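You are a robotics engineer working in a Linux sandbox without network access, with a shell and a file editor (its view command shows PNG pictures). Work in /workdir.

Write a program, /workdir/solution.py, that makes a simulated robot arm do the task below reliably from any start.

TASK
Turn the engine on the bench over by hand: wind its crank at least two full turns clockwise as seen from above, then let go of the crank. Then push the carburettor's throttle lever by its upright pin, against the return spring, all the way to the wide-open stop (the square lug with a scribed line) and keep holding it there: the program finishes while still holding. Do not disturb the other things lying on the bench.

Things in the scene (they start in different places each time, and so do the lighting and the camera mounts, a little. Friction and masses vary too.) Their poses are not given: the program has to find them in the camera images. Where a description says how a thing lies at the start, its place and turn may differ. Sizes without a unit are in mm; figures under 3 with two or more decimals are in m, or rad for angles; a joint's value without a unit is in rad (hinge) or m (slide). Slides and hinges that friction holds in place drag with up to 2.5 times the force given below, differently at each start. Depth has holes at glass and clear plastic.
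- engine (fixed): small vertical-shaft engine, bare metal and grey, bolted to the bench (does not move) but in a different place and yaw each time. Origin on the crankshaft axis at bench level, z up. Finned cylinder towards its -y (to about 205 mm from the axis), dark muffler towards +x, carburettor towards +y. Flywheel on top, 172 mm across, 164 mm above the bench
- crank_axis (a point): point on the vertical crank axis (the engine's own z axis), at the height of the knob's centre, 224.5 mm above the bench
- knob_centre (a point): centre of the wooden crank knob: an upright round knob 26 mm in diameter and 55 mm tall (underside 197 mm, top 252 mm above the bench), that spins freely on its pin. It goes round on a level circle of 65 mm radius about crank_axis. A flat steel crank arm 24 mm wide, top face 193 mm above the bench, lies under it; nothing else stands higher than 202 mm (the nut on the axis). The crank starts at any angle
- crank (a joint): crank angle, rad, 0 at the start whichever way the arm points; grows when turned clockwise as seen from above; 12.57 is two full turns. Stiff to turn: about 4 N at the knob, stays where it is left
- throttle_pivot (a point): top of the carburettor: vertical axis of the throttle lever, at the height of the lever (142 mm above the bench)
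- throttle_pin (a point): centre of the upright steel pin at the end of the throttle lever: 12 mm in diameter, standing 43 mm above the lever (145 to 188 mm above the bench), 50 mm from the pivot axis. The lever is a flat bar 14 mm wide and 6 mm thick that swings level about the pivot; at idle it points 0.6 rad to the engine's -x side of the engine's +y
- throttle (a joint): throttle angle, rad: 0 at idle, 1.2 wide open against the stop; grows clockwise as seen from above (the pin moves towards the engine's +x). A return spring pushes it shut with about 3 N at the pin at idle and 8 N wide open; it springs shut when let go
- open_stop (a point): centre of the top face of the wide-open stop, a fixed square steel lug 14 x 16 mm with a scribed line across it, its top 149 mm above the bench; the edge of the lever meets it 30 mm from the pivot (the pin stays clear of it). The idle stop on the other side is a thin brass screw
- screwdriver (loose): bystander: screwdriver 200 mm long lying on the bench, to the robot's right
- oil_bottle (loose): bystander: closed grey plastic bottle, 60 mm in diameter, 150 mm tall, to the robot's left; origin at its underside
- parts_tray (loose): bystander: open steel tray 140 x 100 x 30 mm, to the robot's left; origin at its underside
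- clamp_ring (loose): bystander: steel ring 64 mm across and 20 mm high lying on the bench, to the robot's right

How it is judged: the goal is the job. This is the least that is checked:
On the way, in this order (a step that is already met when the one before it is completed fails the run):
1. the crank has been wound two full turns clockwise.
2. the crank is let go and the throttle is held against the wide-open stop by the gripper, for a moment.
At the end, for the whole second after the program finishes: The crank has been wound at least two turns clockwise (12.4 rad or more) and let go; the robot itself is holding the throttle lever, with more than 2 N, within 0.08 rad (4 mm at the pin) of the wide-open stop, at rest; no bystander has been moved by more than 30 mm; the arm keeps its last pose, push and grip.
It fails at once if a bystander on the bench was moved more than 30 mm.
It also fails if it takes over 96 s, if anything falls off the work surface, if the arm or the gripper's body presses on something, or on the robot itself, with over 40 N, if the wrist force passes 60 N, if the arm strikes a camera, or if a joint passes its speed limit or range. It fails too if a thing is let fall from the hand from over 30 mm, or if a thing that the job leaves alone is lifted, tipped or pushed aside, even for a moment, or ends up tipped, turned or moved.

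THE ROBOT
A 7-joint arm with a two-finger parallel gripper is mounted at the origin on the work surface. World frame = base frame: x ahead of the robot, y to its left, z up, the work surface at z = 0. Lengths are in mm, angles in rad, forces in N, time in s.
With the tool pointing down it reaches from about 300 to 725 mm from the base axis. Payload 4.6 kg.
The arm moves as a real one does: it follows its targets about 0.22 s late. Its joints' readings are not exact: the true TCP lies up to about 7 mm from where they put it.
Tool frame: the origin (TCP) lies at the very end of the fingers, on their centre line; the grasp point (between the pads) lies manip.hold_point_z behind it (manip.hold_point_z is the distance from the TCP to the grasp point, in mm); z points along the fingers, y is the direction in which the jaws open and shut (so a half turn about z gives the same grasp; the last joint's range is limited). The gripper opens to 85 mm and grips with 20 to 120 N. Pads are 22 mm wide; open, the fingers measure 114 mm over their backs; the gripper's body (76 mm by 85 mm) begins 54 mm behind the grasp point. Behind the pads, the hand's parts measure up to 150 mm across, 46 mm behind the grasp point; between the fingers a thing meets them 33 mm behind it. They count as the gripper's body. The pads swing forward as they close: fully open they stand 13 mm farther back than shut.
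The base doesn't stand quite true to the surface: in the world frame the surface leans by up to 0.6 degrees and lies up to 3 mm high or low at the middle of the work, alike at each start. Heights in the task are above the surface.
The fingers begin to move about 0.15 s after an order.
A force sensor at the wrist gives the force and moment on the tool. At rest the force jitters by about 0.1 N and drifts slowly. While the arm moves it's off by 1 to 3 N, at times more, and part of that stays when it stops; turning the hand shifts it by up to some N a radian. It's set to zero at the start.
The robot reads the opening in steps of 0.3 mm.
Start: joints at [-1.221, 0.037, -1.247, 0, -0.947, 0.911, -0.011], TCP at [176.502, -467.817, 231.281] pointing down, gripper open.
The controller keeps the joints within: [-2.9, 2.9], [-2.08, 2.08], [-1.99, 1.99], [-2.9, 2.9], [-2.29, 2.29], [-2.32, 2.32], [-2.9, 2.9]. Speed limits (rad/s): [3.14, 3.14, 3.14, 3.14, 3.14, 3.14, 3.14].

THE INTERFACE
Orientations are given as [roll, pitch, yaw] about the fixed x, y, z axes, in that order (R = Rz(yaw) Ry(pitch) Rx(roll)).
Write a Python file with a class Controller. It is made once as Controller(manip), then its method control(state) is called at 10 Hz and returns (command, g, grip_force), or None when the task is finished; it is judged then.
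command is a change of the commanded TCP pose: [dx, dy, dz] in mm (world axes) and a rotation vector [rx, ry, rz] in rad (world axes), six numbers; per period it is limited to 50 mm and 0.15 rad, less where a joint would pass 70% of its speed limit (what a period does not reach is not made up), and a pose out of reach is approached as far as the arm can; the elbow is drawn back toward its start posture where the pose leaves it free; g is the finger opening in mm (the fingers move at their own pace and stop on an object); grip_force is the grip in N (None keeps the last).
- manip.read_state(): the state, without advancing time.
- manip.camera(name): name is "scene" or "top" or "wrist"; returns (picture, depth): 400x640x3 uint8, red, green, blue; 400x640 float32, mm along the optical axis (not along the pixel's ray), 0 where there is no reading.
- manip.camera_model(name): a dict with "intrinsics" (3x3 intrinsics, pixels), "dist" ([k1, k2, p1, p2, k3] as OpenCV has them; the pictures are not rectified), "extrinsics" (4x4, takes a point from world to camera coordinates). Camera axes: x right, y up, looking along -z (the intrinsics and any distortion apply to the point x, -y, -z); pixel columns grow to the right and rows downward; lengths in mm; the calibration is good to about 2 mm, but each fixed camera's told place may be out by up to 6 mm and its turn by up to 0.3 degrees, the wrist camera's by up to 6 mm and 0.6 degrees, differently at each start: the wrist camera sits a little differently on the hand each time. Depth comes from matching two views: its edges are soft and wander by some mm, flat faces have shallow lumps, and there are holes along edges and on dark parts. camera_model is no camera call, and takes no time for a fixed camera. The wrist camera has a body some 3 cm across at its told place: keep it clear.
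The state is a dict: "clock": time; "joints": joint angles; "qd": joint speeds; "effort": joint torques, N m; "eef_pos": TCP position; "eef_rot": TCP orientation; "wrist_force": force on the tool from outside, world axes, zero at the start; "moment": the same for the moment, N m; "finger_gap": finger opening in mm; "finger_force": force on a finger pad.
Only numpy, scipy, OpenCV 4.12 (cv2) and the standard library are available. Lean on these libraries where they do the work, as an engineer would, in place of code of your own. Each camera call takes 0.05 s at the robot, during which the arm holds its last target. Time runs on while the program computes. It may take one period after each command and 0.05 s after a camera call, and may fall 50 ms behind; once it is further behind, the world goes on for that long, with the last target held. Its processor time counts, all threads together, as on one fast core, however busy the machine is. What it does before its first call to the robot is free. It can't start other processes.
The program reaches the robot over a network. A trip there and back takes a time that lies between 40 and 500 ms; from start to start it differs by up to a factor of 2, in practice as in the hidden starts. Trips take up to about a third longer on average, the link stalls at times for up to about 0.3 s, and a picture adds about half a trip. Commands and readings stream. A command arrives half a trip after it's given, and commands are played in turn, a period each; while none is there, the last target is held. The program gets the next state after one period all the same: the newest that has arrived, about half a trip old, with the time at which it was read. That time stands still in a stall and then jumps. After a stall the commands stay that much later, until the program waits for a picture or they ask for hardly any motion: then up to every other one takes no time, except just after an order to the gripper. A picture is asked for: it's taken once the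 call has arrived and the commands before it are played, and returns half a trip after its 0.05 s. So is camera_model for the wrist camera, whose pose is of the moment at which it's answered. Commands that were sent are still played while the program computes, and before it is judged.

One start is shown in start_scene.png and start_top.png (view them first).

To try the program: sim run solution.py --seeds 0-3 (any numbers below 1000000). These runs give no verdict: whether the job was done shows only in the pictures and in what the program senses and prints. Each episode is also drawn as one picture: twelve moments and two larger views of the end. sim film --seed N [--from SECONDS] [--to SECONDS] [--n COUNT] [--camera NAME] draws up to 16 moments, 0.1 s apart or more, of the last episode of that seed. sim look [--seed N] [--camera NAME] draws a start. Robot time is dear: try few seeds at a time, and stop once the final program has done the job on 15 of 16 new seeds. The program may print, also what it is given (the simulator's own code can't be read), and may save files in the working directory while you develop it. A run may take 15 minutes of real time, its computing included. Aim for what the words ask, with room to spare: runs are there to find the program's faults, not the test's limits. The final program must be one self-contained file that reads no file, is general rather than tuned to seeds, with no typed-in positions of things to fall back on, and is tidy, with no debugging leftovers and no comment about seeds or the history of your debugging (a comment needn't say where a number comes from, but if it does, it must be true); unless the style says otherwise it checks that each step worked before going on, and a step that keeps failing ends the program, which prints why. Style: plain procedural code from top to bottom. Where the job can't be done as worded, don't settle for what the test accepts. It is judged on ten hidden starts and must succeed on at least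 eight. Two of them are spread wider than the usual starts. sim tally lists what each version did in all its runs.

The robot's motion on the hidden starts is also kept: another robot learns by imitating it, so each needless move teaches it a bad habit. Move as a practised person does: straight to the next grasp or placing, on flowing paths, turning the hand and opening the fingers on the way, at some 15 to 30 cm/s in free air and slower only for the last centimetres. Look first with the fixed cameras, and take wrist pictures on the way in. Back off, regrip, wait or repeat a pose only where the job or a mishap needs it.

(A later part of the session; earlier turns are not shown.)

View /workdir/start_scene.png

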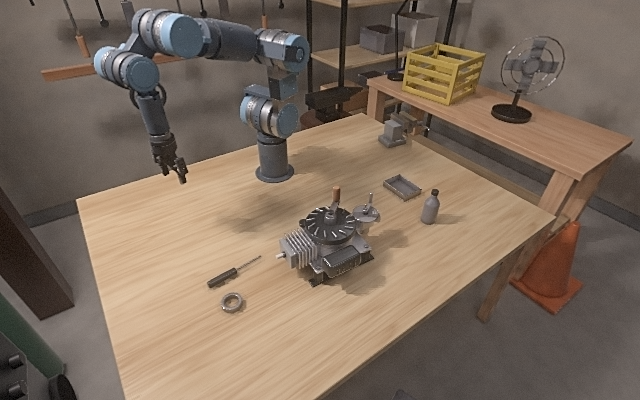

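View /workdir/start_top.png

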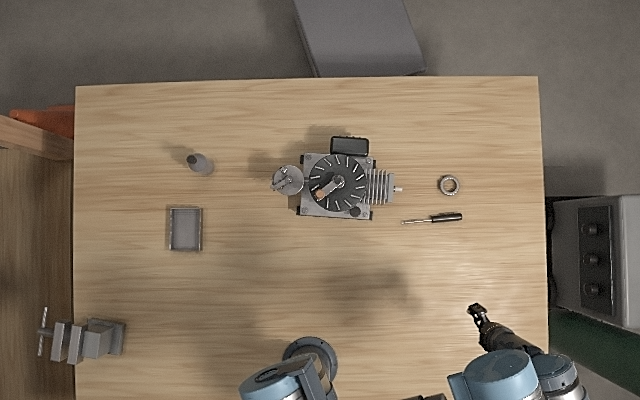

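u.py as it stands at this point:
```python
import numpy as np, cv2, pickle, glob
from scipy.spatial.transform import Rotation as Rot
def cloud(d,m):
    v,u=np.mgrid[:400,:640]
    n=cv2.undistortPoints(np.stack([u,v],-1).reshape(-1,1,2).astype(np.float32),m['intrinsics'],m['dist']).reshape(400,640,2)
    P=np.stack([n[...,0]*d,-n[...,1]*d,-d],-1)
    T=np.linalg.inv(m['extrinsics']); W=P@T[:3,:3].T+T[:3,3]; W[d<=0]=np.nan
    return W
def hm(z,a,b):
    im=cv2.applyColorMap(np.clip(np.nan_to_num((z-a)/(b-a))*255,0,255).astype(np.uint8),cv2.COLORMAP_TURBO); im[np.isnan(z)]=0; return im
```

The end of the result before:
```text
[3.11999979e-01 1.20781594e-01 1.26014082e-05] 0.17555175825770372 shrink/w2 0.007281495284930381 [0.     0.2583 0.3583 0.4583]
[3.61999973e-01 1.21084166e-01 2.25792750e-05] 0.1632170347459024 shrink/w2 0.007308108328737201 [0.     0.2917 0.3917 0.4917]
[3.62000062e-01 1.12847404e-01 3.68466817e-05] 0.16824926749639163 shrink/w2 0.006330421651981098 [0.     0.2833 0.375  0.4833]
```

```bash
cd /workdir; cat > solution.py <<'E'
"""Wind the engine's crank two turns clockwise, then hold its throttle wide open.

The job is the generator `run` at the bottom: every `yield` is one control period.
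Units are mm, rad, N and s. A pose is [x, y, z, yaw] of the TCP, fingers pointing down.
"""
from types import SimpleNamespace

import cv2
import numpy as np
from scipy import ndimage
from scipy.interpolate import BPoly
from scipy.optimize import least_squares
from scipy.spatial.transform import Rotation

# The engine. Heights are above the bench.
FLYWHEEL_RADIUS, FLYWHEEL_BAND = 86.0, (146.0, 172.0)
CRANK_RADIUS, KNOB_DIAMETER, KNOB_TOP = 65.0, 26.0, 252.0
PLATE_RADIUS, PLATE_BAND = 47.0, (123.0, 141.0)  # round plate under the throttle lever
PLATE_DISTANCE = 148.0                           # from the crank axis
CYLINDER_BAND = (100.0, 130.0)
LEVER_LENGTH, PIN_DIAMETER, PIN_TOP = 50.0, 12.0, 188.0
IDLE_ANGLE, THROTTLE_TRAVEL = 0.6, 1.2

# The robot.
PERIOD = 0.1
SERVO_LAG = 0.12  # the part of the arm's lateness that cuts corners
PAD_HALF_WIDTH = 11.0

# How the job is done.
FREE_SPEED, APPROACH_SPEED, ACCELERATION = 280.0, 110.0, 600.0
HOVER = 25.0  # fingertips above the top of a thing
KNOB_OPENING, KNOB_DEPTH = 60.0, 34.0
PIN_OPENING, PIN_DEPTH = 40.0, 25.0
GRIP_FORCE = 40.0
WIND_ANGLE, WIND_SPEED = 4 * np.pi + 0.4, 2.0
FORCE_LIMIT = 42.0


class StepFailed(Exception):
    """A step did not work; the message says why."""


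def require(condition, why):
    if not condition:
        raise StepFailed(why)


def direction(angle):
    return np.array([np.cos(angle), np.sin(angle)])


def bearing(vector):
    return np.arctan2(vector[1], vector[0])


def wrap(angle):
    return (angle + np.pi) % (2 * np.pi) - np.pi


def distance(points, centre):
    """Level distance of the points from the centre."""
    return np.hypot(points[..., 0] - centre[0], points[..., 1] - centre[1])


# ---------------------------------------------------------------- seeing

def take_cloud(manip, camera):
    """The world point seen at every pixel, NaN where there is no depth."""
    _, depth = manip.camera(camera)
    model = manip.camera_model(camera)
    x, y = cv2.initInverseRectificationMap(model["intrinsics"], model["dist"], None, np.eye(3),
                                           depth.shape[::-1], cv2.CV_32FC1)
    depth = np.where(depth > 0, depth, np.float32("nan"))
    return cv2.transform(cv2.merge([x * depth, -y * depth, -depth]),
                         np.linalg.inv(model["extrinsics"])[:3])


def level(cloud, about):
    """Turn the cloud about a point so that the bench lies level.

    Returns the cloud with z as height above the bench, and the z of the bench.
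    """
    sample = cloud[::8, ::8]
    sample = sample[np.abs(sample[..., 2]) < 25].astype(float)
    require(len(sample) > 100, "the bench is not in view")
    design = np.c_[sample[:, :2] - about[:2], np.ones(len(sample))]
    plane = least_squares(lambda p: design @ p - sample[:, 2], np.zeros(3), loss="soft_l1").x
    turn = Rotation.from_rotvec([-plane[1], plane[0], 0]).as_matrix()
    shift = about - turn @ about - [0, 0, plane[2]]
    return cv2.transform(cloud, np.c_[turn, shift]), plane[2]


def in_band(points, band):
    return (points[..., 2] > band[0]) & (points[..., 2] < band[1])


def find_top(cloud, guess, reach, height, diameter, name):
    """Centre of the top face of an upright round thing within reach of the guess."""
    points = cloud[in_band(cloud, (height - 14, height + 12))]
    points = points[distance(points, guess) < reach]
    require(len(points) >= 6, f"the {name} is not in view")
    points = points[distance(points, np.median(points, axis=0)) < diameter]
    require(len(points) >= 6, f"the {name} cannot be told from its surroundings")
    face = points[points[:, 2] > np.percentile(points[:, 2], 75) - 3]
    return face[:, :2].mean(axis=0, dtype=float)


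def find_disc(cloud, guess, radius, band, name):
    """Centre of a level disc, from the part of its rim that is in view."""
    mask = ndimage.binary_fill_holes(in_band(cloud, band))
    rim = cloud[mask & ~ndimage.binary_erosion(mask, border_value=1)].astype(float)
    circle = np.r_[guess, radius]
    for window in (12, 5, 2.5):
        near = rim[np.abs(distance(rim, circle) - circle[2]) < window]
        require(len(near) > 60, f"the {name} is not in view")
        circle = least_squares(lambda c: np.r_[distance(near, c) - c[2], c[2] - radius],
                               circle, loss="cauchy", f_scale=window / 4).x
    require(abs(circle[2] - radius) < 4, f"the {name} does not have the expected size")
    return circle[:2]


def find_engine(manip, camera):
    """Rough crank axis, knob, bearing of the carburettor and bench z, from a fixed camera."""
    cloud, bench = level(take_cloud(manip, camera), np.zeros(3))
    points = cloud[in_band(cloud, (CYLINDER_BAND[0], KNOB_TOP + 12))]
    points = points[distance(points, (0, 0)) < 995]

    # The flywheel is where a disc of its size is best filled on a map of the high points.
    cell, edges = 8.0, np.arange(-1000, 1001, 8.0)
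    high = points[points[:, 2] > FLYWHEEL_BAND[0]]
    filled = np.histogram2d(high[:, 0], high[:, 1], [edges, edges])[0] > 0
    disc = cv2.getStructuringElement(cv2.MORPH_ELLIPSE, (2 * round(FLYWHEEL_RADIUS / cell) + 1,) * 2)
    share = cv2.filter2D(filled.astype(np.float32), -1, disc / disc.sum())
    require(share.max() > 0.5, "the flywheel is not in view")
    axis = edges[list(np.unravel_index(share.argmax(), share.shape))] + cell / 2
    axis = find_disc(cloud, axis, FLYWHEEL_RADIUS, FLYWHEEL_BAND, "flywheel")
    knob = find_top(points, axis, CRANK_RADIUS + KNOB_DIAMETER, KNOB_TOP, KNOB_DIAMETER, "knob")

    # The carburettor's plate lies to one side of it, the cylinder opposite.
    points = points[distance(points, axis) < PLATE_DISTANCE + PLATE_RADIUS]
    plate = points[in_band(points, (PLATE_BAND[0] + 4, FLYWHEEL_BAND[0]))]
    cylinder = points[in_band(points, CYLINDER_BAND)]
    angles = np.linspace(-np.pi, np.pi, 180, endpoint=False)
    scores = [np.sum(distance(plate, axis + arm) < PLATE_RADIUS)
              * np.sum(distance(cylinder, axis - arm) < PLATE_RADIUS)
              for arm in PLATE_DISTANCE * direction(angles).T]
    require(max(scores) > 0, "the carburettor is not in view")
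    return axis, knob, angles[np.argmax(scores)], bench


def wrist_camera_error(cloud, state):
    """How far from their true place the wrist camera sees the open pads, in tool axes."""
    tool = Rotation.from_euler("xyz", state["eef_rot"]).as_matrix()
    points = (cloud[cloud[..., 2] > state["eef_pos"][2]] - state["eef_pos"]) @ tool
    half_gap = state["finger_gap"] / 2
    points = points[in_band(points, (-34, -16)) & (np.abs(points[:, 0]) < 2 * PAD_HALF_WIDTH)]
    corners = []
    for side in (-1, 1):
        pad = points[np.abs(side * points[:, 1] - half_gap) < 14]
        require(len(pad) > 50, "the wrist camera does not see the fingers")
        corners.append([np.percentile(pad[:, 0], 85), side * np.percentile(side * pad[:, 1], 10), 0])
    require(abs(corners[1][1] - corners[0][1] - 2 * half_gap) < 4, "the fingers are not seen clearly")
    return np.mean(corners, axis=0) - [PAD_HALF_WIDTH, 0, 0]


def look_closely(arm):
    """A levelled wrist cloud, lined up with the fingers, and the z of the bench."""
    cloud = take_cloud(arm.manip, "wrist")
    state = arm.manip.read_state()
    if arm.camera_error is None:
        arm.camera_error = wrist_camera_error(cloud, state)
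    cloud -= Rotation.from_euler("xyz", state["eef_rot"]).apply(arm.camera_error).astype(np.float32)
    return level(cloud, state["eef_pos"])


def measure_crank(arm, rough_axis, rough_knob):
    cloud, bench = look_closely(arm)
    knob = find_top(cloud, rough_knob, 45, KNOB_TOP, KNOB_DIAMETER, "knob")
    axis = find_disc(cloud, rough_axis + knob - rough_knob, FLYWHEEL_RADIUS, FLYWHEEL_BAND, "flywheel")
    require(abs(distance(knob, axis) - CRANK_RADIUS) < 4, "the knob is not seen on the crank's circle")
    return axis, knob, bench


def measure_throttle(arm, rough_pivot, rough_pin):
    cloud, bench = look_closely(arm)
    pin = find_top(cloud, rough_pin, 40, PIN_TOP, PIN_DIAMETER, "throttle pin")
    pivot = find_disc(cloud, rough_pivot + pin - rough_pin, PLATE_RADIUS, PLATE_BAND, "carburettor")
    require(abs(distance(pin, pivot) - LEVER_LENGTH) < 4, "the pin is not seen at the lever's end")
    return pivot, pin, bench


def first_good_look(measure, attempts):
    """The result of the first of the argument lists with which the measurement works."""
    for arguments in attempts[:-1]:
        try:
            return measure(*arguments)
        except StepFailed as failure:
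            print(f"Looking again: {failure}.")
    return measure(*attempts[-1])


# ---------------------------------------------------------------- moving

def contact_force(arm):
    return arm.state["wrist_force"] - arm.force_zero


def command(arm, pose):
    """One period's order: the way from the last commanded pose to this one."""
    step, arm.pose = pose - arm.pose, np.array(pose)
    return [*step[:3], 0, 0, step[3]], arm.opening, GRIP_FORCE


def profile(length, speed, acceleration):
    """Distance covered after each period, with a smooth start and stop."""
    ramp = min(speed / acceleration, np.sqrt(length / acceleration))
    window = np.hanning(int(np.ceil(ramp / PERIOD)) + 3)[1:-1]
    steps = np.convolve(np.ones(int(np.ceil(length / speed / PERIOD))), window)
    return length * np.cumsum(steps) / steps.sum()


def move(arm, poses, speed):
    """Move to the last pose along a Bezier curve drawn towards the ones before it."""
    curve = BPoly(np.array([arm.pose, *poses])[:, None], [0, 1])(np.linspace(0, 1, 100))
    lengths = np.linalg.norm(np.diff(curve, axis=0) * [1, 1, 1, speed / 1.2], axis=1)  # yaw: 1.2 rad/s
    along = np.r_[0, np.cumsum(lengths)]
    for covered in profile(along[-1], speed, ACCELERATION):
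        require(np.linalg.norm(contact_force(arm)) < 20, "the hand ran into something")
        yield command(arm, np.array([np.interp(covered, along, column) for column in curve.T]))


def arrive(arm, tolerance):
    """Let the arm catch up with its commanded pose."""
    for _ in range(25):
        if np.linalg.norm(arm.state["eef_pos"] - arm.pose[:3]) < tolerance:
            return
        yield command(arm, arm.pose)
    raise StepFailed("the arm does not reach its target")


def grip(arm, diameter, name):
    """Close the fingers and check that the thing is between them."""
    yield from arrive(arm, 12)
    arm.opening = 0.0
    for _ in range(25):
        if arm.state["finger_gap"] > diameter + 8:
            arm.force_zero = arm.state["wrist_force"]
        if arm.state["finger_force"] > GRIP_FORCE / 2 and abs(arm.state["finger_gap"] - diameter) < 3:
            return
        yield command(arm, arm.pose)
    raise StepFailed(f"the fingers did not close on the {name}")


def let_go(arm, opening, diameter):
    arm.opening = opening
    for _ in range(25):
        yield command(arm, arm.pose)
        if arm.state["finger_gap"] > diameter + 3:
            return
    raise StepFailed("the fingers did not open")


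def hand_yaw(pin, lever_angle):
    """Yaw with the jaws across the lever, as far as that leaves the last joint room for the swing."""
    last_joint = (bearing(pin) - lever_angle + 1.1) % np.pi - 1.1
    return bearing(pin) - min(last_joint, 2.6 - THROTTLE_TRAVEL)


def wind_crank(arm, start_angle):
    """Carry the gripped knob round its circle, letting the circle give way to sideways force."""
    centre = arm.pose[:2] - CRANK_RADIUS * direction(start_angle)
    height, yaw = arm.pose[2:]
    wound, previous = 0.0, 0.0
    for turned in profile(WIND_ANGLE, WIND_SPEED, 2.5):
        hand_angle = bearing(arm.state["eef_pos"][:2] - centre)
        wound += wrap(start_angle - hand_angle - wound)
        force = contact_force(arm)
        require(np.linalg.norm(force) < FORCE_LIMIT, "the crank binds")
        require(abs(arm.state["finger_gap"] - KNOB_DIAMETER) < 5, "the knob slipped out of the fingers")
        outward = direction(hand_angle)
        centre += 0.015 * (force[:2] @ outward) * outward
        height += 0.008 * force[2]
        radius = CRANK_RADIUS * np.hypot(1, SERVO_LAG * (turned - previous) / PERIOD)
        previous = turned
        yield command(arm, np.r_[centre + radius * direction(start_angle - turned), height, yaw])
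    yield from arrive(arm, 8)
    wound += wrap(start_angle - bearing(arm.state["eef_pos"][:2] - centre) - wound)
    require(wound > 4 * np.pi + 0.1, "the crank stopped short of two turns")
    print(f"Crank wound {wound:.2f} rad.")


def open_throttle(arm, start_angle):
    """Swing the gripped pin until the lever bears on its stop, the hand turning with it."""
    pivot = arm.pose[:2] - LEVER_LENGTH * direction(start_angle)
    height, yaw = arm.pose[2:]
    for turned in np.r_[profile(1.12, 0.9, 2.5), np.arange(1.13, 1.5, 0.008)]:
        outward = direction(bearing(arm.state["eef_pos"][:2] - pivot))
        force = contact_force(arm)
        push = force[:2] @ [-outward[1], outward[0]]
        if push > 20:
            break
        pivot += 0.015 * (force[:2] @ outward) * outward
        height += 0.008 * force[2]
        yield command(arm, np.r_[pivot + LEVER_LENGTH * direction(start_angle - turned), height, yaw - turned])
    for _ in range(15):
        yield command(arm, arm.pose)


# ---------------------------------------------------------------- the job

def run(arm):
    arm.pose = np.r_[arm.state["eef_pos"], arm.state["eef_rot"][2]]

    # Find the engine with a fixed camera.
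    axis, knob, carburettor, bench = first_good_look(
        find_engine, [(arm.manip, "top"), (arm.manip, "top"), (arm.manip, "scene")])
    to_pivot = PLATE_DISTANCE * direction(carburettor)
    to_pin = to_pivot + LEVER_LENGTH * direction(carburettor + IDLE_ANGLE)
    yaw = hand_yaw(axis + to_pin, carburettor + IDLE_ANGLE)

    # Go over the knob, measure it from there and grip it.
    arm.opening = KNOB_OPENING
    over_knob = np.r_[knob, KNOB_TOP + HOVER, yaw]
    yield from move(arm, [np.r_[(arm.pose[:2] + 3 * knob) / 4, over_knob[2] + 30, yaw], over_knob], FREE_SPEED)
    yield from arrive(arm, 3)
    axis, knob, bench = first_good_look(measure_crank, [(arm, axis, knob)] * 3)
    yield from move(arm, [np.r_[knob, bench + KNOB_TOP + 10, yaw],
                          np.r_[knob, bench + KNOB_TOP - KNOB_DEPTH, yaw]], APPROACH_SPEED)
    yield from grip(arm, KNOB_DIAMETER, "knob")

    # Wind the crank and let go of it.
    yield from wind_crank(arm, bearing(knob - axis))
    yield from let_go(arm, PIN_OPENING, KNOB_DIAMETER)

    # Rise off the knob, go over the throttle pin, measure it from there and grip it.
    pivot, pin = axis + to_pivot, axis + to_pin
    clear = np.r_[arm.pose[:2], bench + KNOB_TOP + HOVER + 10, yaw]
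    yield from move(arm, [clear, clear, np.r_[pin, clear[2:]], np.r_[pin, bench + PIN_TOP + HOVER, yaw]], FREE_SPEED)
    yield from arrive(arm, 3)
    pivot, pin, bench = first_good_look(measure_throttle, [(arm, pivot, pin)] * 3)
    yield from move(arm, [np.r_[pin, bench + PIN_TOP + 10, yaw],
                          np.r_[pin, bench + PIN_TOP - PIN_DEPTH, yaw]], APPROACH_SPEED)
    yield from grip(arm, PIN_DIAMETER, "throttle pin")

    # Open the throttle and keep holding it.
    yield from open_throttle(arm, bearing(pin - pivot))


class Controller:
    def __init__(self, manip):
        cv2.setNumThreads(1)
        self.arm = SimpleNamespace(manip=manip, state=None, pose=None, opening=None,
                                   force_zero=np.zeros(3), camera_error=None)
        self.job = run(self.arm)

    def control(self, state):
        self.arm.state = state
        try:
            return next(self.job, None)
        except StepFailed as failure:
            print(f"Stopped: {failure}.")
            return None
E
cat > tail.py <<'E'

import pickle
_C=Controller
_f=first_good_look
def first_good_look(m,a):
    r=_f(m,a); print(m.__name__,[np.round(x,2) for x in r]); return r
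class _M:
    def __init__(s,m): s.m=m; s.pics=[]
    def camera(s,n): s.c=s.m.camera(n); return s.c
    def camera_model(s,n):
        r=s.m.camera_model(n); s.pics.append((*s.c,r,s.m.read_state())); return r
    def read_state(s): return s.m.read_state()
class Controller(_C):
    def __init__(s,m): s.M=_M(m); _C.__init__(s,s.M); s.log=[]
    def control(s,st):
        c=_C.control(s,st); g=s.job.gi_yieldfrom
        s.log.append((st,s.arm.pose.copy(),g.__name__ if g else '',s.arm.force_zero))
        if c is None:
            n='d/r_%d.pkl'%(int(s.M.pics[0][0].sum())%100000); print(n,s.arm.camera_error); pickle.dump((s.log,s.M.pics),open(n,'wb'))
        return c
E
cat > show.py <<'E'
import sys; from u import *
np.set_printoptions(precision=1,suppress=True,linewidth=200)
log,_=pickle.load(open(sys.argv[1],'rb'))
for i,(st,p,n,z) in enumerate(log):
    if len(sys.argv)>2 and n not in sys.argv[2:]: continue
    if n in('move','wind_crank') and i%3: continue
    R=Rot.from_euler('xyz',st['eef_rot']).as_matrix()
    print('%.2f'%st['clock'],n[:5],p[:3],'%.3f %.3f'%(p[3],st['eef_rot'][2]),st['eef_pos']-p[:3],'Ft',(st['wrist_force']-z)@R,'Mz %.2f gap %.1f ff %.0f j7 %.2f'%(st['moment'][2],st['finger_gap'],st['finger_force'],st['joints'][6]))
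E
cat > off.py <<'E'
from u import *; import solution as S, time
from types import SimpleNamespace as N
np.set_printoptions(precision=2,suppress=True); cv2.setNumThreads(1)
def M(p): return N(camera=lambda n:p[:2],camera_model=lambda n:p[2],read_state=lambda:p[3])
for f in sorted(glob.glob('d/p0*')):
    o=pickle.load(open(f,'rb'))
    for n in('top','scene'):
        t=time.time()
        try: print(n,S.find_engine(M(o[n]),n),time.time()-t)
        except S.StepFailed as e: print(n,e)
for f in sorted(glob.glob('d/p1*')):
    _,P=pickle.load(open(f,'rb')); a,k,c,b=S.find_engine(M(P[0]),'top')
    arm=N(manip=M(P[2]),camera_error=None);t=time.time(); a,k,b=S.measure_crank(arm,a,k); print(a,k,b,S.distance(k,a),arm.camera_error,time.time()-t)
    pv=a+148*S.direction(c); pn=pv+50*S.direction(c+.6); arm.manip=M(P[3]); v,n,b=S.measure_throttle(arm,pv,pn); print('  ',v-pv,n-pn,b,S.distance(n,v),S.bearing(n-v)-c,S.bearing(v-a)-c,S.distance(v,a))
E
python3 off.py
```

```text
top the flywheel does not have the expected size
scene the flywheel does not have the expected size
top the flywheel does not have the expected size
scene the flywheel does not have the expected size
top the flywheel does not have the expected size
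scene the flywheel does not have the expected size
top the flywheel does not have the expected size
scene the flywheel does not have the expected size
Traceback (most recent call last):
  File "/workdir/off.py", line 12, in <module>
    _,P=pickle.load(open(f,'rb')); a,k,c,b=S.find_engine(M(P[0]),'top')
                                           ~~~~~~~~~~~~~^^^^^^^^^^^^^^^
  File "/workdir/solution.py", line 136, in find_engine
    axis = find_disc(cloud, axis, FLYWHEEL_RADIUS, FLYWHEEL_BAND, "flywheel")
  File "/workdir/solution.py", line 118, in find_disc
    require(abs(circle[2] - radius) < 4, f"the {name} does not have the expected size")
    ~~~~~~~^^^^^^^^^^^^^^^^^^^^^^^^^^^^^^^^^^^^^^^^^^^^^^^^^^^^^^^^^^^^^^^^^^^^^^^^^^^^
  File "/workdir/solution.py", line 45, in require
    raise StepFailed(why)
solution.StepFailed: the flywheel does not have the expected size
```

```bash
cd /workdir; python3 - <<'E'
s=open('solution.py').read()
s=s.replace('''    axis = edges[list(np.unravel_index(share.argmax(), share.shape))] + cell / 2
    axis = find_disc(cloud, axis, FLYWHEEL_RADIUS, FLYWHEEL_BAND, "flywheel")
''','''    best = edges[list(np.unravel_index(share.argmax(), share.shape))]
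    cells = edges[np.argwhere(filled)]
    axis = cells[distance(cells, best) < FLYWHEEL_RADIUS + cell].mean(axis=0) + cell / 2
''')
open('solution.py','w').write(s)
E
python3 off.py
```

```text
top (array([ 474.17, -130.42]), array([ 440.41, -184.59]), np.float64(1.6057029118347836), np.float64(2.2856905510778165)) 0.12121057510375977
scene (array([ 486.61, -133.73]), array([ 442.99, -182.88]), np.float64(1.6406094968746698), np.float64(-5.774487049752777)) 0.09219169616699219
top (array([574.3, -49.4]), array([625.  , -79.13]), np.float64(1.6057029118347836), np.float64(-4.435920590838467)) 0.10835003852844238
scene (array([587.87, -64.84]), array([638.93, -96.05]), np.float64(1.6406094968746698), np.float64(-4.119017023337388)) 0.08303952217102051
top (array([553.8 , -97.27]), array([487.91, -87.76]), np.float64(1.1170107212763707), np.float64(-2.2101096342680666)) 0.09156417846679688
scene (array([551.48, -96.94]), array([487.43, -89.72]), np.float64(1.1519173063162578), np.float64(-1.705121082908606)) 0.08896279335021973
top (array([ 617.12, -108.63]), array([641.6 , -47.06]), np.float64(1.2566370614359172), np.float64(2.683631558851155)) 0.09176325798034668
scene (array([ 615.67, -113.37]), array([641.08, -50.82]), np.float64(1.3264502315156905), np.float64(6.166018278590369)) 0.09055161476135254
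[548.85 -96.51] [484.91 -90.21] 0.09504332944079659 64.24910940440603 [-4.62  1.13  0.  ] 0.09011363983154297
   [ 1.74 -2.82] [ 1.84 -3.97] -0.5744695410451328 48.851736763276804 0.6013965121091447 -0.019162278522683263 146.25263808340836
[580.9  -57.66] [637.81 -90.07] 2.4537152028232776 65.48517075602122 [-2.78 -3.63  0.  ] 0.08909368515014648
   [-0.7  -0.76] [-1.98 -2.49] -0.28579549832742274 49.40611670671353 0.6416431644118821 0.004921444688313459 147.27042493396124
[ 617.42 -106.74] [644.68 -48.2 ] 2.731204485014951 64.58020805125722 [-3.7   2.28  0.  ] 0.09042978286743164
   [-3.1  -1.38] [-4.7  -2.93] 1.5407141437954583 49.00922163677555 0.6402285954088347 0.017273643180482523 145.7477423694986
```

```bash
cd /workdir; sed -i 's/PLATE_DISTANCE = 148.0/PLATE_DISTANCE = 146.0/' solution.py; cat solution.py tail.py > dev.py; sim run dev.py --seeds 0; python3 show.py $(ls -t d/r_*|head -1)
```

```text
seed 0: ran (23.02 s, 0.21 s of it while the program computed)
  peaks (forces smoothed over 0.04 s; joint_speed as a share of its limit): {'wrist_N': 33.06, 'joint_speed': 0.26}
  printed:
    find_engine [array([ 617.12, -108.63]), array([641.6 , -47.06]), np.float64(1.26), np.float64(2.68)]
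    measure_crank [array([ 618.14, -106.7 ]), array([644.36, -48.35]), np.float64(2.71)]
    Crank wound 12.87 rad.
    measure_throttle [array([659.54,  33.06]), array([643.98,  79.09]), np.float64(1.16)]
    d/r_97321.pkl [-3.64755432  2.22649743  0.        ]
seed 0 drawn, picture: /workdir/pics/film_8_0.png
1 run
0.00 move [ 177.5 -466.7  231.3] -1.210 -1.210 [-1.1 -1.  -0.2] Ft [0. 0. 0.] Mz -0.00 gap 85.4 ff 0 j7 -0.01
0.49 move [ 207.7 -439.4  237.7] -1.216 -1.210 [-30.4 -28.   -6.1] Ft [-0.   0.2 -0. ] Mz 0.00 gap 75.6 ff 0 j7 -0.01
0.79 move [ 267.  -385.8  249.7] -1.228 -1.215 [-68.9 -62.9 -13.8] Ft [-0.3  0.9  0.6] Mz -0.02 gap 60.1 ff 0 j7 0.05
1.09 move [ 327.4 -331.1  260.9] -1.239 -1.224 [-76.2 -71.4 -14.1] Ft [-0.   0.2 -0.1] Mz 0.01 gap 60.1 ff 0 j7 0.20
1.39 move [ 388.  -276.3  270.6] -1.250 -1.235 [-77.4 -71.8 -13.4] Ft [-0.6 -0.1  0.5] Mz -0.01 gap 60.1 ff 0 j7 0.38
1.69 move [ 448.8 -221.4  278.6] -1.260 -1.246 [-78.3 -71.7 -10.8] Ft [0.4 0.  0.5] Mz 0.00 gap 60.1 ff 0 j7 0.56
1.99 move [ 509.7 -166.3  283.9] -1.269 -1.256 [-78.7 -72.1  -7.6] Ft [-0.3 -0.4 -0.2] Mz -0.01 gap 60.1 ff 0 j7 0.74
2.29 move [ 570.7 -111.1  285.3] -1.276 -1.266 [-79.  -72.4  -2.6] Ft [-0.3 -0.8 -0.3] Mz 0.01 gap 60.1 ff 0 j7 0.90
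2.59 move [625.9 -61.3 280.4] -1.280 -1.273 [-73.1 -67.1   5.2] Ft [ 0.1  0.6 -0.1] Mz 0.00 gap 60.1 ff 0 j7 1.04
2.89 move [641.6 -47.1 277. ] -1.280 -1.278 [-31.5 -29.2   5.5] Ft [ 0.9 -0.3 -0.4] Mz 0.00 gap 60.1 ff 0 j7 1.14
2.99 arriv [641.6 -47.1 277. ] -1.280 -1.278 [-17.9 -16.4   3.4] Ft [ 0.7 -0.3  0. ] Mz -0.00 gap 60.1 ff 0 j7 1.17
3.09 arriv [641.6 -47.1 277. ] -1.280 -1.279 [-9.  -7.9  1.7] Ft [-1.  -1.1 -0.1] Mz -0.01 gap 60.1 ff 0 j7 1.18
3.19 arriv [641.6 -47.1 277. ] -1.280 -1.279 [-4.1 -3.4  0.8] Ft [ 0.3 -0.4  0. ] Mz 0.00 gap 60.1 ff 0 j7 1.19
3.78 move [643.6 -48.  258.3] -1.280 -1.280 [-2.   0.7 18.9] Ft [0.3 0.1 0.2] Mz 0.01 gap 60.1 ff 0 j7 1.20
4.08 move [644.3 -48.3 230.1] -1.280 -1.280 [-0.6  0.8 34.7] Ft [ 0.7 -0.3 -0.3] Mz -0.01 gap 60.1 ff 0 j7 1.20
4.38 grip [644.4 -48.3 220.7] -1.280 -1.280 [ 0.   0.2 17.8] Ft [-0.4  0.3  0.1] Mz 0.00 gap 60.1 ff 0 j7 1.20
4.48 grip [644.4 -48.3 220.7] -1.280 -1.280 [0.  0.  9.8] Ft [0. 0. 0.] Mz -0.00 gap 60.1 ff 0 j7 1.20
4.58 grip [644.4 -48.3 220.7] -1.280 -1.280 [-0.  -0.1  4.6] Ft [0. 0. 0.] Mz 0.01 gap 60.1 ff 0 j7 1.20
4.68 grip [644.4 -48.3 220.7] -1.280 -1.280 [ 0.  -0.1  2.1] Ft [0. 0. 0.] Mz -0.01 gap 60.1 ff 0 j7 1.20
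4.78 grip [644.4 -48.3 220.7] -1.280 -1.280 [ 0.1 -0.1  1.1] Ft [0. 0. 0.] Mz -0.01 gap 50.5 ff 0 j7 1.20
4.88 grip [644.4 -48.3 220.7] -1.280 -1.280 [ 0.1 -0.2  0.7] Ft [0. 0. 0.] Mz 0.00 gap 35.5 ff 0 j7 1.20
4.98 wind_ [644.6 -48.5 220.8] -1.280 -1.280 [-0.4 -0.2  0.7] Ft [ 0.1  4.1 -7.5] Mz 0.02 gap 24.8 ff 39 j7 1.20
5.28 wind_ [652.7 -52.7 220.9] -1.280 -1.280 [-8.6  3.9  0.5] Ft [-0.8  3.4 -6.8] Mz 0.01 gap 24.8 ff 39 j7 1.20
5.58 wind_ [674.5 -73.2 221.1] -1.280 -1.279 [-25.7  22.1   0.4] Ft [-5.2  6.1 -8.3] Mz -0.00 gap 24.8 ff 39 j7 1.19
5.88 wind_ [ 684.4 -111.1  221.3] -1.280 -1.279 [-17.3  44.9   0.5] Ft [-5.7  6.1 -9.9] Mz -0.01 gap 24.8 ff 39 j7 1.17
6.18 wind_ [ 670.8 -148.2  221.6] -1.280 -1.279 [10.8 49.   0.6] Ft [ -8.6   3.1 -12.7] Mz -0.01 gap 24.8 ff 40 j7 1.13
6.48 wind_ [ 638.6 -171.2  221.9] -1.280 -1.279 [37.1 34.5  0.7] Ft [-9.  -1.3 -8.2] Mz -0.02 gap 24.8 ff 39 j7 1.07
6.78 wind_ [ 599.2 -172.1  221.9] -1.280 -1.279 [50.7  7.6  0.8] Ft [-2.1 -7.4 -0.2] Mz -0.03 gap 24.8 ff 39 j7 1.02
7.08 wind_ [ 566.  -151.   221.8] -1.280 -1.281 [ 46.4 -22.3   0.7] Ft [ 8.2 -6.   6.9] Mz -0.00 gap 24.8 ff 40 j7 1.00
7.38 wind_ [ 550.6 -114.8  221.6] -1.280 -1.281 [ 25.7 -44.5   0.5] Ft [ 7.7 -3.2 10. ] Mz -0.00 gap 24.8 ff 40 j7 1.00
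7.68 wind_ [558.4 -76.2 221.4] -1.280 -1.282 [ -3.4 -51.2   0.2] Ft [8.  1.6 9.8] Mz 0.01 gap 24.8 ff 40 j7 1.05
7.98 wind_ [586.5 -48.7 221.2] -1.280 -1.282 [-31.5 -40.8  -0.1] Ft [7.  5.1 3.1] Mz 0.03 gap 24.8 ff 41 j7 1.11
8.28 wind_ [625.2 -41.7 221.2] -1.280 -1.281 [-49.4 -16.6  -0.2] Ft [-2.5  9.5 -1.4] Mz 0.02 gap 24.8 ff 41 j7 1.17
8.58 wind_ [661.  -57.4 221.3] -1.280 -1.279 [-49.2  13.9  -0.1] Ft [-11.9   5.7  -1.9] Mz -0.01 gap 24.8 ff 41 j7 1.20
8.88 wind_ [681.6 -90.9 221.3] -1.280 -1.279 [-32.   39.2   0.2] Ft [-6.7  4.9 -4.3] Mz 0.00 gap 24.8 ff 41 j7 1.19
9.18 wind_ [ 679.7 -130.2  221.5] -1.280 -1.279 [-4.  50.5  0.5] Ft [-7.7  1.6 -9. ] Mz -0.02 gap 24.8 ff 42 j7 1.15
9.45 wind_ [ 655.9 -161.7  221.8] -1.280 -1.278 [25.9 48.3  0.6] Ft [-7.4 -3.8 -9.9] Mz -0.03 gap 24.8 ff 42 j7 1.11
9.78 wind_ [ 618.6 -174.3  221.9] -1.280 -1.279 [46.3 21.9  0.8] Ft [-2.9 -7.8 -2.9] Mz -0.04 gap 24.8 ff 41 j7 1.05
10.08 wind_ [ 580.8 -163.8  221.8] -1.280 -1.280 [51.  -7.9  0.8] Ft [ 6.2 -8.2  4.5] Mz -0.02 gap 24.8 ff 40 j7 1.01
10.38 wind_ [ 555.4 -133.9  221.6] -1.280 -1.281 [ 37.5 -35.1   0.7] Ft [ 6.3 -5.3  8.8] Mz -0.00 gap 24.8 ff 40 j7 0.99
10.68 wind_ [551.4 -94.7 221.4] -1.280 -1.281 [ 11.7 -50.    0.4] Ft [ 8.5 -1.9  9. ] Mz 0.01 gap 24.8 ff 40 j7 1.02
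10.98 wind_ [570.2 -60.1 221.2] -1.280 -1.282 [-18.  -48.1   0.1] Ft [8.2 1.7 8.9] Mz 0.03 gap 24.8 ff 40 j7 1.08
11.28 wind_ [605.3 -42.1 221.1] -1.280 -1.281 [-42.1 -30.1  -0.1] Ft [5.  6.7 1.5] Mz 0.03 gap 24.8 ff 41 j7 1.14
11.58 wind_ [642.8 -46.4 221.1] -1.280 -1.280 [-50.3  -1.8  -0.1] Ft [-8.2  9.2 -3. ] Mz 0.00 gap 24.8 ff 42 j7 1.19
11.88 wind_ [661.6 -59.9 221.2] -1.280 -1.279 [-31.   15.5   0.1] Ft [-4.8  6.4 -3.9] Mz 0.00 gap 24.8 ff 42 j7 1.20
12.18 wind_ [664.4 -63.1 221.4] -1.280 -1.279 [-8.7  7.4  0.2] Ft [-6.3  3.4 -7.9] Mz -0.00 gap 24.8 ff 42 j7 1.19
12.28 let_g [664.4 -63.1 221.4] -1.280 -1.279 [-4.8  4.4  0.3] Ft [-6.6  3.1 -7.4] Mz -0.00 gap 24.8 ff 42 j7 1.18
12.38 let_g [664.4 -63.1 221.4] -1.280 -1.279 [-2.6  2.4  0.4] Ft [-6.9  2.9 -7.2] Mz -0.01 gap 24.8 ff 42 j7 1.18
12.47 let_g [664.4 -63.1 221.4] -1.280 -1.279 [-1.6  1.4  0.4] Ft [-6.8  3.  -7. ] Mz -0.01 gap 24.8 ff 42 j7 1.18
12.78 move [664.4 -62.7 242.8] -1.280 -1.280 [ -0.2  -0.5 -21.2] Ft [-0.2  0.  -0.1] Mz 0.01 gap 40.0 ff 0 j7 1.18
13.08 move [658.9 -11.6 280.5] -1.280 -1.280 [  5.3 -51.6 -45.2] Ft [ 0.4 -0.8  0.4] Mz -0.01 gap 40.0 ff 0 j7 1.18
13.38 move [651.   62.4 252.9] -1.280 -1.282 [ 11.3 -95.2  19.6] Ft [ 0.  -0.4 -0.1] Mz 0.01 gap 40.0 ff 0 j7 1.22
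13.68 move [649.2  80.1 217.2] -1.280 -1.279 [  5.7 -39.1  45.6] Ft [-0.4 -0.9 -0.6] Mz -0.00 gap 40.0 ff 0 j7 1.33
13.88 arriv [649.2  80.1 215.7] -1.280 -1.279 [ 2.  -9.7 21. ] Ft [-0.   0.6  0.6] Mz 0.01 gap 40.0 ff 0 j7 1.38
13.98 arriv [649.2  80.1 215.7] -1.280 -1.279 [ 1.1 -4.2 10.9] Ft [-0.3  0.3 -0.7] Mz 0.01 gap 40.0 ff 0 j7 1.39
14.08 arriv [649.2  80.1 215.7] -1.280 -1.280 [ 0.5 -2.1  5.1] Ft [-0.3 -0.  -0.4] Mz -0.01 gap 40.0 ff 0 j7 1.39
14.57 move [646.8  79.6 205.6] -1.280 -1.280 [ 2.5  0.  10.5] Ft [ 0.1 -0.1 -0.3] Mz -0.00 gap 40.0 ff 0 j7 1.39
14.88 move [644.1  79.1 174.6] -1.280 -1.280 [ 3.9  0.5 35.3] Ft [ 0.4 -0.  -0.1] Mz -0.00 gap 40.0 ff 0 j7 1.39
15.18 grip [644.   79.1 164.2] -1.280 -1.280 [ 0.8  0.3 19.3] Ft [-0.4 -0.1 -0.3] Mz -0.01 gap 40.0 ff 0 j7 1.39
15.28 grip [644.   79.1 164.2] -1.280 -1.280 [ 0.3  0.2 10.6] Ft [0. 0. 0.] Mz -0.01 gap 40.0 ff 0 j7 1.39
15.38 grip [644.   79.1 164.2] -1.280 -1.280 [0.  0.2 4.9] Ft [0. 0. 0.] Mz 0.00 gap 40.0 ff 0 j7 1.39
15.47 grip [644.   79.1 164.2] -1.280 -1.280 [0.  0.1 2.2] Ft [0. 0. 0.] Mz -0.01 gap 40.0 ff 0 j7 1.39
15.57 grip [644.   79.1 164.2] -1.280 -1.280 [0.1 0.  1.1] Ft [0. 0. 0.] Mz -0.01 gap 30.4 ff 0 j7 1.39
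15.68 grip [644.   79.1 164.2] -1.280 -1.280 [ 0.1 -0.1  0.7] Ft [-0.  -0.5  0.1] Mz 0.01 gap 15.5 ff 0 j7 1.39
15.78 open_ [644.3  79.2 164.2] -1.287 -1.280 [ 0.2 -0.   0.7] Ft [-0.4 -1.7 -3.6] Mz 0.01 gap 10.7 ff 43 j7 1.39
15.88 open_ [645.7  79.7 164.2] -1.316 -1.280 [-1.2 -0.5  0.6] Ft [-1.1 -2.7 -6.6] Mz 0.00 gap 10.7 ff 43 j7 1.39
15.97 open_ [648.4  80.4 164.3] -1.373 -1.280 [-4.  -1.3  0.5] Ft [-2.  -2.8 -8.2] Mz 0.01 gap 10.7 ff 43 j7 1.39
16.07 open_ [652.3  81.2 164.3] -1.452 -1.284 [-7.8 -2.   0.6] Ft [-1.3 -0.7 -5.1] Mz 0.03 gap 10.7 ff 43 j7 1.40
16.18 open_ [656.6  81.7 164.4] -1.538 -1.302 [-11.6  -2.5   0.5] Ft [-4.3  1.5 -7.5] Mz 0.09 gap 10.7 ff 43 j7 1.42
16.27 open_ [660.9  81.9 164.5] -1.625 -1.339 [-14.4  -2.2   0.4] Ft [-4.9  0.7 -6.6] Mz 0.13 gap 10.7 ff 43 j7 1.45
16.38 open_ [665.1  81.7 164.5] -1.711 -1.398 [-15.9  -1.3   0.4] Ft [-5.1  1.7 -6.5] Mz 0.12 gap 10.7 ff 43 j7 1.51
16.40 open_ [669.4  81.2 164.6] -1.797 -1.415 [-19.3  -0.6   0.4] Ft [-5.3  2.  -6.9] Mz 0.11 gap 10.7 ff 43 j7 1.53
16.57 open_ [673.6  80.2 164.6] -1.883 -1.545 [-17.    1.2   0.3] Ft [-2.8  1.5 -6.7] Mz 0.11 gap 10.7 ff 43 j7 1.66
16.68 open_ [677.7  78.8 164.7] -1.969 -1.601 [-18.4   2.8   0.3] Ft [ 3.2  0.9 -6.6] Mz 0.15 gap 10.7 ff 43 j7 1.72
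16.77 open_ [681.6  77.  164.7] -2.055 -1.669 [-19.    4.5   0.3] Ft [ 3.7  0.8 -6.1] Mz 0.15 gap 10.7 ff 43 j7 1.78
16.88 open_ [685.4  75.  164.8] -2.141 -1.747 [-19.    6.2   0.2] Ft [ 4.1 -0.1 -6.1] Mz 0.16 gap 10.7 ff 44 j7 1.86
16.98 open_ [689.   72.5 164.8] -2.228 -1.829 [-18.7   7.9   0.2] Ft [ 4.2  0.3 -6. ] Mz 0.19 gap 10.7 ff 44 j7 1.94
17.07 open_ [692.1  70.1 164.9] -2.307 -1.914 [-17.7   9.3   0.2] Ft [ 4.1 -0.7 -6.4] Mz 0.19 gap 10.7 ff 44 j7 2.02
17.18 open_ [694.2  68.1 164.9] -2.364 -1.999 [-15.9   9.8   0.2] Ft [ 3.3 -0.2 -6.5] Mz 0.20 gap 10.7 ff 44 j7 2.10
17.27 open_ [695.2  67.  165. ] -2.393 -2.085 [-13.1   9.1   0.2] Ft [ 3.  -0.7 -6.2] Mz 0.19 gap 10.7 ff 44 j7 2.19
17.38 open_ [695.4  66.8 165. ] -2.400 -2.170 [-9.7  7.3  0.2] Ft [ 3.  -0.7 -5.5] Mz 0.21 gap 10.7 ff 44 j7 2.27
17.48 open_ [695.8  66.4 165.1] -2.410 -2.248 [-6.8  5.4  0.2] Ft [ 1.7 -0.7 -5.8] Mz 0.19 gap 10.7 ff 44 j7 2.34
17.57 open_ [696.   66.1 165.1] -2.418 -2.312 [-4.5  3.7  0.2] Ft [ 2.5 -0.1 -5.9] Mz 0.20 gap 10.7 ff 44 j7 2.40
17.68 open_ [696.3  65.7 165.2] -2.426 -2.356 [-3.2  2.6  0.2] Ft [ 2.7 -0.3 -6.2] Mz 0.21 gap 10.7 ff 44 j7 2.45
17.77 open_ [696.5  65.4 165.2] -2.434 -2.381 [-2.5  2.1  0.1] Ft [ 2.5 -0.9 -5.8] Mz 0.22 gap 10.7 ff 44 j7 2.47
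17.88 open_ [696.8  65.1 165.2] -2.442 -2.397 [-2.2  1.9  0.1] Ft [ 2.3 -1.1 -5.2] Mz 0.22 gap 10.7 ff 44 j7 2.48
17.98 open_ [697.   64.8 165.3] -2.450 -2.408 [-2.1  1.8  0.1] Ft [ 2.2 -0.8 -5.3] Mz 0.23 gap 10.7 ff 43 j7 2.50
18.07 open_ [697.3  64.5 165.3] -2.458 -2.418 [-2.   1.8  0.1] Ft [ 1.7 -1.1 -4.7] Mz 0.24 gap 10.7 ff 43 j7 2.50
18.18 open_ [697.5  64.1 165.4] -2.466 -2.427 [-1.9  1.8  0. ] Ft [ 2.4 -1.  -3.9] Mz 0.22 gap 10.7 ff 43 j7 2.51
18.27 open_ [697.7  63.8 165.4] -2.474 -2.436 [-1.8  1.7 -0. ] Ft [ 3.4 -0.6 -4.5] Mz 0.21 gap 10.7 ff 43 j7 2.52
18.38 open_ [697.9  63.5 165.4] -2.482 -2.444 [-1.7  1.8 -0. ] Ft [ 2.8 -0.4 -4.6] Mz 0.20 gap 10.7 ff 43 j7 2.53
18.47 open_ [698.2  63.1 165.5] -2.490 -2.451 [-1.7  1.8 -0. ] Ft [ 2.7 -0.7 -3.7] Mz 0.21 gap 10.7 ff 43 j7 2.54
18.57 open_ [698.4  62.8 165.5] -2.498 -2.460 [-1.7  1.8 -0.1] Ft [ 2.5 -0.4 -4.1] Mz 0.19 gap 10.7 ff 43 j7 2.54
18.68 open_ [698.6  62.4 165.5] -2.506 -2.468 [-1.6  1.9 -0.1] Ft [ 1.9 -0.6 -3.4] Mz 0.20 gap 10.7 ff 43 j7 2.55
18.77 open_ [698.8  62.1 165.5] -2.514 -2.476 [-1.6  1.9 -0.1] Ft [ 2.3 -0.4 -3.1] Mz 0.18 gap 10.7 ff 43 j7 2.56
18.88 open_ [699.1  61.8 165.6] -2.522 -2.484 [-1.5  1.9 -0.1] Ft [ 1.8 -0.2 -2.6] Mz 0.20 gap 10.7 ff 43 j7 2.57
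18.98 open_ [699.3  61.4 165.6] -2.530 -2.492 [-1.5  1.9 -0.1] Ft [ 1.9 -0.4 -2.1] Mz 0.18 gap 10.7 ff 43 j7 2.57
19.07 open_ [699.5  61.1 165.6] -2.538 -2.500 [-1.5  1.9 -0.1] Ft [ 1.8 -0.5 -1.9] Mz 0.20 gap 10.7 ff 43 j7 2.58
19.18 open_ [699.7  60.8 165.6] -2.546 -2.508 [-1.6  2.1 -0.1] Ft [ 0.6  3.1 -2.4] Mz 0.23 gap 10.7 ff 43 j7 2.59
19.27 open_ [700.   60.5 165.6] -2.554 -2.515 [-1.8  2.3 -0.2] Ft [ 0.5  5.4 -2.7] Mz 0.27 gap 10.7 ff 43 j7 2.60
19.38 open_ [700.2  60.1 165.7] -2.562 -2.523 [-2.   2.6 -0.2] Ft [ 0.3  7.8 -2.7] Mz 0.31 gap 10.7 ff 43 j7 2.60
19.48 open_ [700.4  59.8 165.7] -2.570 -2.530 [-2.1  2.8 -0.2] Ft [ 0.4  9.6 -2.9] Mz 0.35 gap 10.7 ff 43 j7 2.61
19.57 open_ [700.7  59.5 165.7] -2.578 -2.538 [-2.3  3.1 -0.3] Ft [ 0.3 11.2 -3.6] Mz 0.40 gap 10.7 ff 43 j7 2.62
19.68 open_ [700.9  59.1 165.7] -2.586 -2.545 [-2.5  3.4 -0.3] Ft [ 0.9 13.  -3.8] Mz 0.45 gap 10.7 ff 43 j7 2.63
19.77 open_ [701.1  58.8 165.8] -2.594 -2.553 [-2.7  3.6 -0.3] Ft [ 1.4 14.9 -4.4] Mz 0.47 gap 10.7 ff 44 j7 2.63
19.88 open_ [701.3  58.5 165.8] -2.602 -2.561 [-3.   3.9 -0.4] Ft [ 2.3 16.6 -5.4] Mz 0.44 gap 10.7 ff 44 j7 2.64
19.98 open_ [701.5  58.1 165.9] -2.610 -2.568 [-3.1  4.2 -0.5] Ft [ 2.9 18.3 -5.3] Mz 0.44 gap 10.7 ff 44 j7 2.65
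20.07 open_ [701.5  58.1 165.9] -2.610 -2.576 [-3.2  4.1 -0.5] Ft [ 2.7 20.4 -6.2] Mz 0.43 gap 10.7 ff 44 j7 2.66
20.18 open_ [701.5  58.1 165.9] -2.610 -2.584 [-3.2  4.  -0.5] Ft [ 3.5 22.1 -7.1] Mz 0.43 gap 10.7 ff 44 j7 2.66
20.27 open_ [701.5  58.1 165.9] -2.610 -2.592 [-3.2  4.  -0.5] Ft [ 4.5 23.8 -7. ] Mz 0.40 gap 10.7 ff 44 j7 2.67
20.38 open_ [701.5  58.1 165.9] -2.610 -2.598 [-3.2  3.9 -0.5] Ft [ 6.4 25.2 -6.9] Mz 0.39 gap 10.7 ff 44 j7 2.68
20.48 open_ [701.5  58.1 165.9] -2.610 -2.601 [-3.2  3.9 -0.5] Ft [ 5.4 25.9 -7.2] Mz 0.41 gap 10.7 ff 44 j7 2.68
20.57 open_ [701.5  58.1 165.9] -2.610 -2.603 [-3.2  3.9 -0.5] Ft [ 5.4 26.  -7.3] Mz 0.39 gap 10.7 ff 44 j7 2.68
20.68 open_ [701.5  58.1 165.9] -2.610 -2.604 [-3.2  3.9 -0.5] Ft [ 5.6 26.1 -7. ] Mz 0.41 gap 10.7 ff 44 j7 2.68
20.77 open_ [701.5  58.1 165.9] -2.610 -2.604 [-3.2  3.9 -0.5] Ft [ 5.7 26.3 -6.8] Mz 0.41 gap 10.7 ff 44 j7 2.68
20.88 open_ [701.5  58.1 165.9] -2.610 -2.604 [-3.2  3.9 -0.5] Ft [ 5.8 26.1 -6.4] Mz 0.40 gap 10.7 ff 44 j7 2.68
20.98 open_ [701.5  58.1 165.9] -2.610 -2.604 [-3.2  3.9 -0.5] Ft [ 5.9 26.3 -5.7] Mz 0.40 gap 10.7 ff 44 j7 2.68
21.07 open_ [701.5  58.1 165.9] -2.610 -2.604 [-3.2  3.9 -0.5] Ft [ 5.8 26.3 -5.3] Mz 0.40 gap 10.7 ff 44 j7 2.68
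21.18 open_ [701.5  58.1 165.9] -2.610 -2.604 [-3.2  3.9 -0.5] Ft [ 6.2 26.4 -5.2] Mz 0.41 gap 10.7 ff 44 j7 2.68
21.27 open_ [701.5  58.1 165.9] -2.610 -2.604 [-3.2  3.9 -0.4] Ft [ 6.  26.4 -4.8] Mz 0.40 gap 10.7 ff 44 j7 2.68
21.38 open_ [701.5  58.1 165.9] -2.610 -2.604 [-3.2  3.9 -0.4] Ft [ 6.2 26.3 -4.7] Mz 0.39 gap 10.7 ff 44 j7 2.68
21.48 open_ [701.5  58.1 165.9] -2.610 -2.604 [-3.2  3.9 -0.4] Ft [ 6.2 26.4 -4.2] Mz 0.39 gap 10.7 ff 44 j7 2.68
21.57  [701.5  58.1 165.9] -2.610 -2.604 [-3.2  3.9 -0.4] Ft [ 6.2 26.3 -3.8] Mz 0.40 gap 10.7 ff 44 j7 2.68
```

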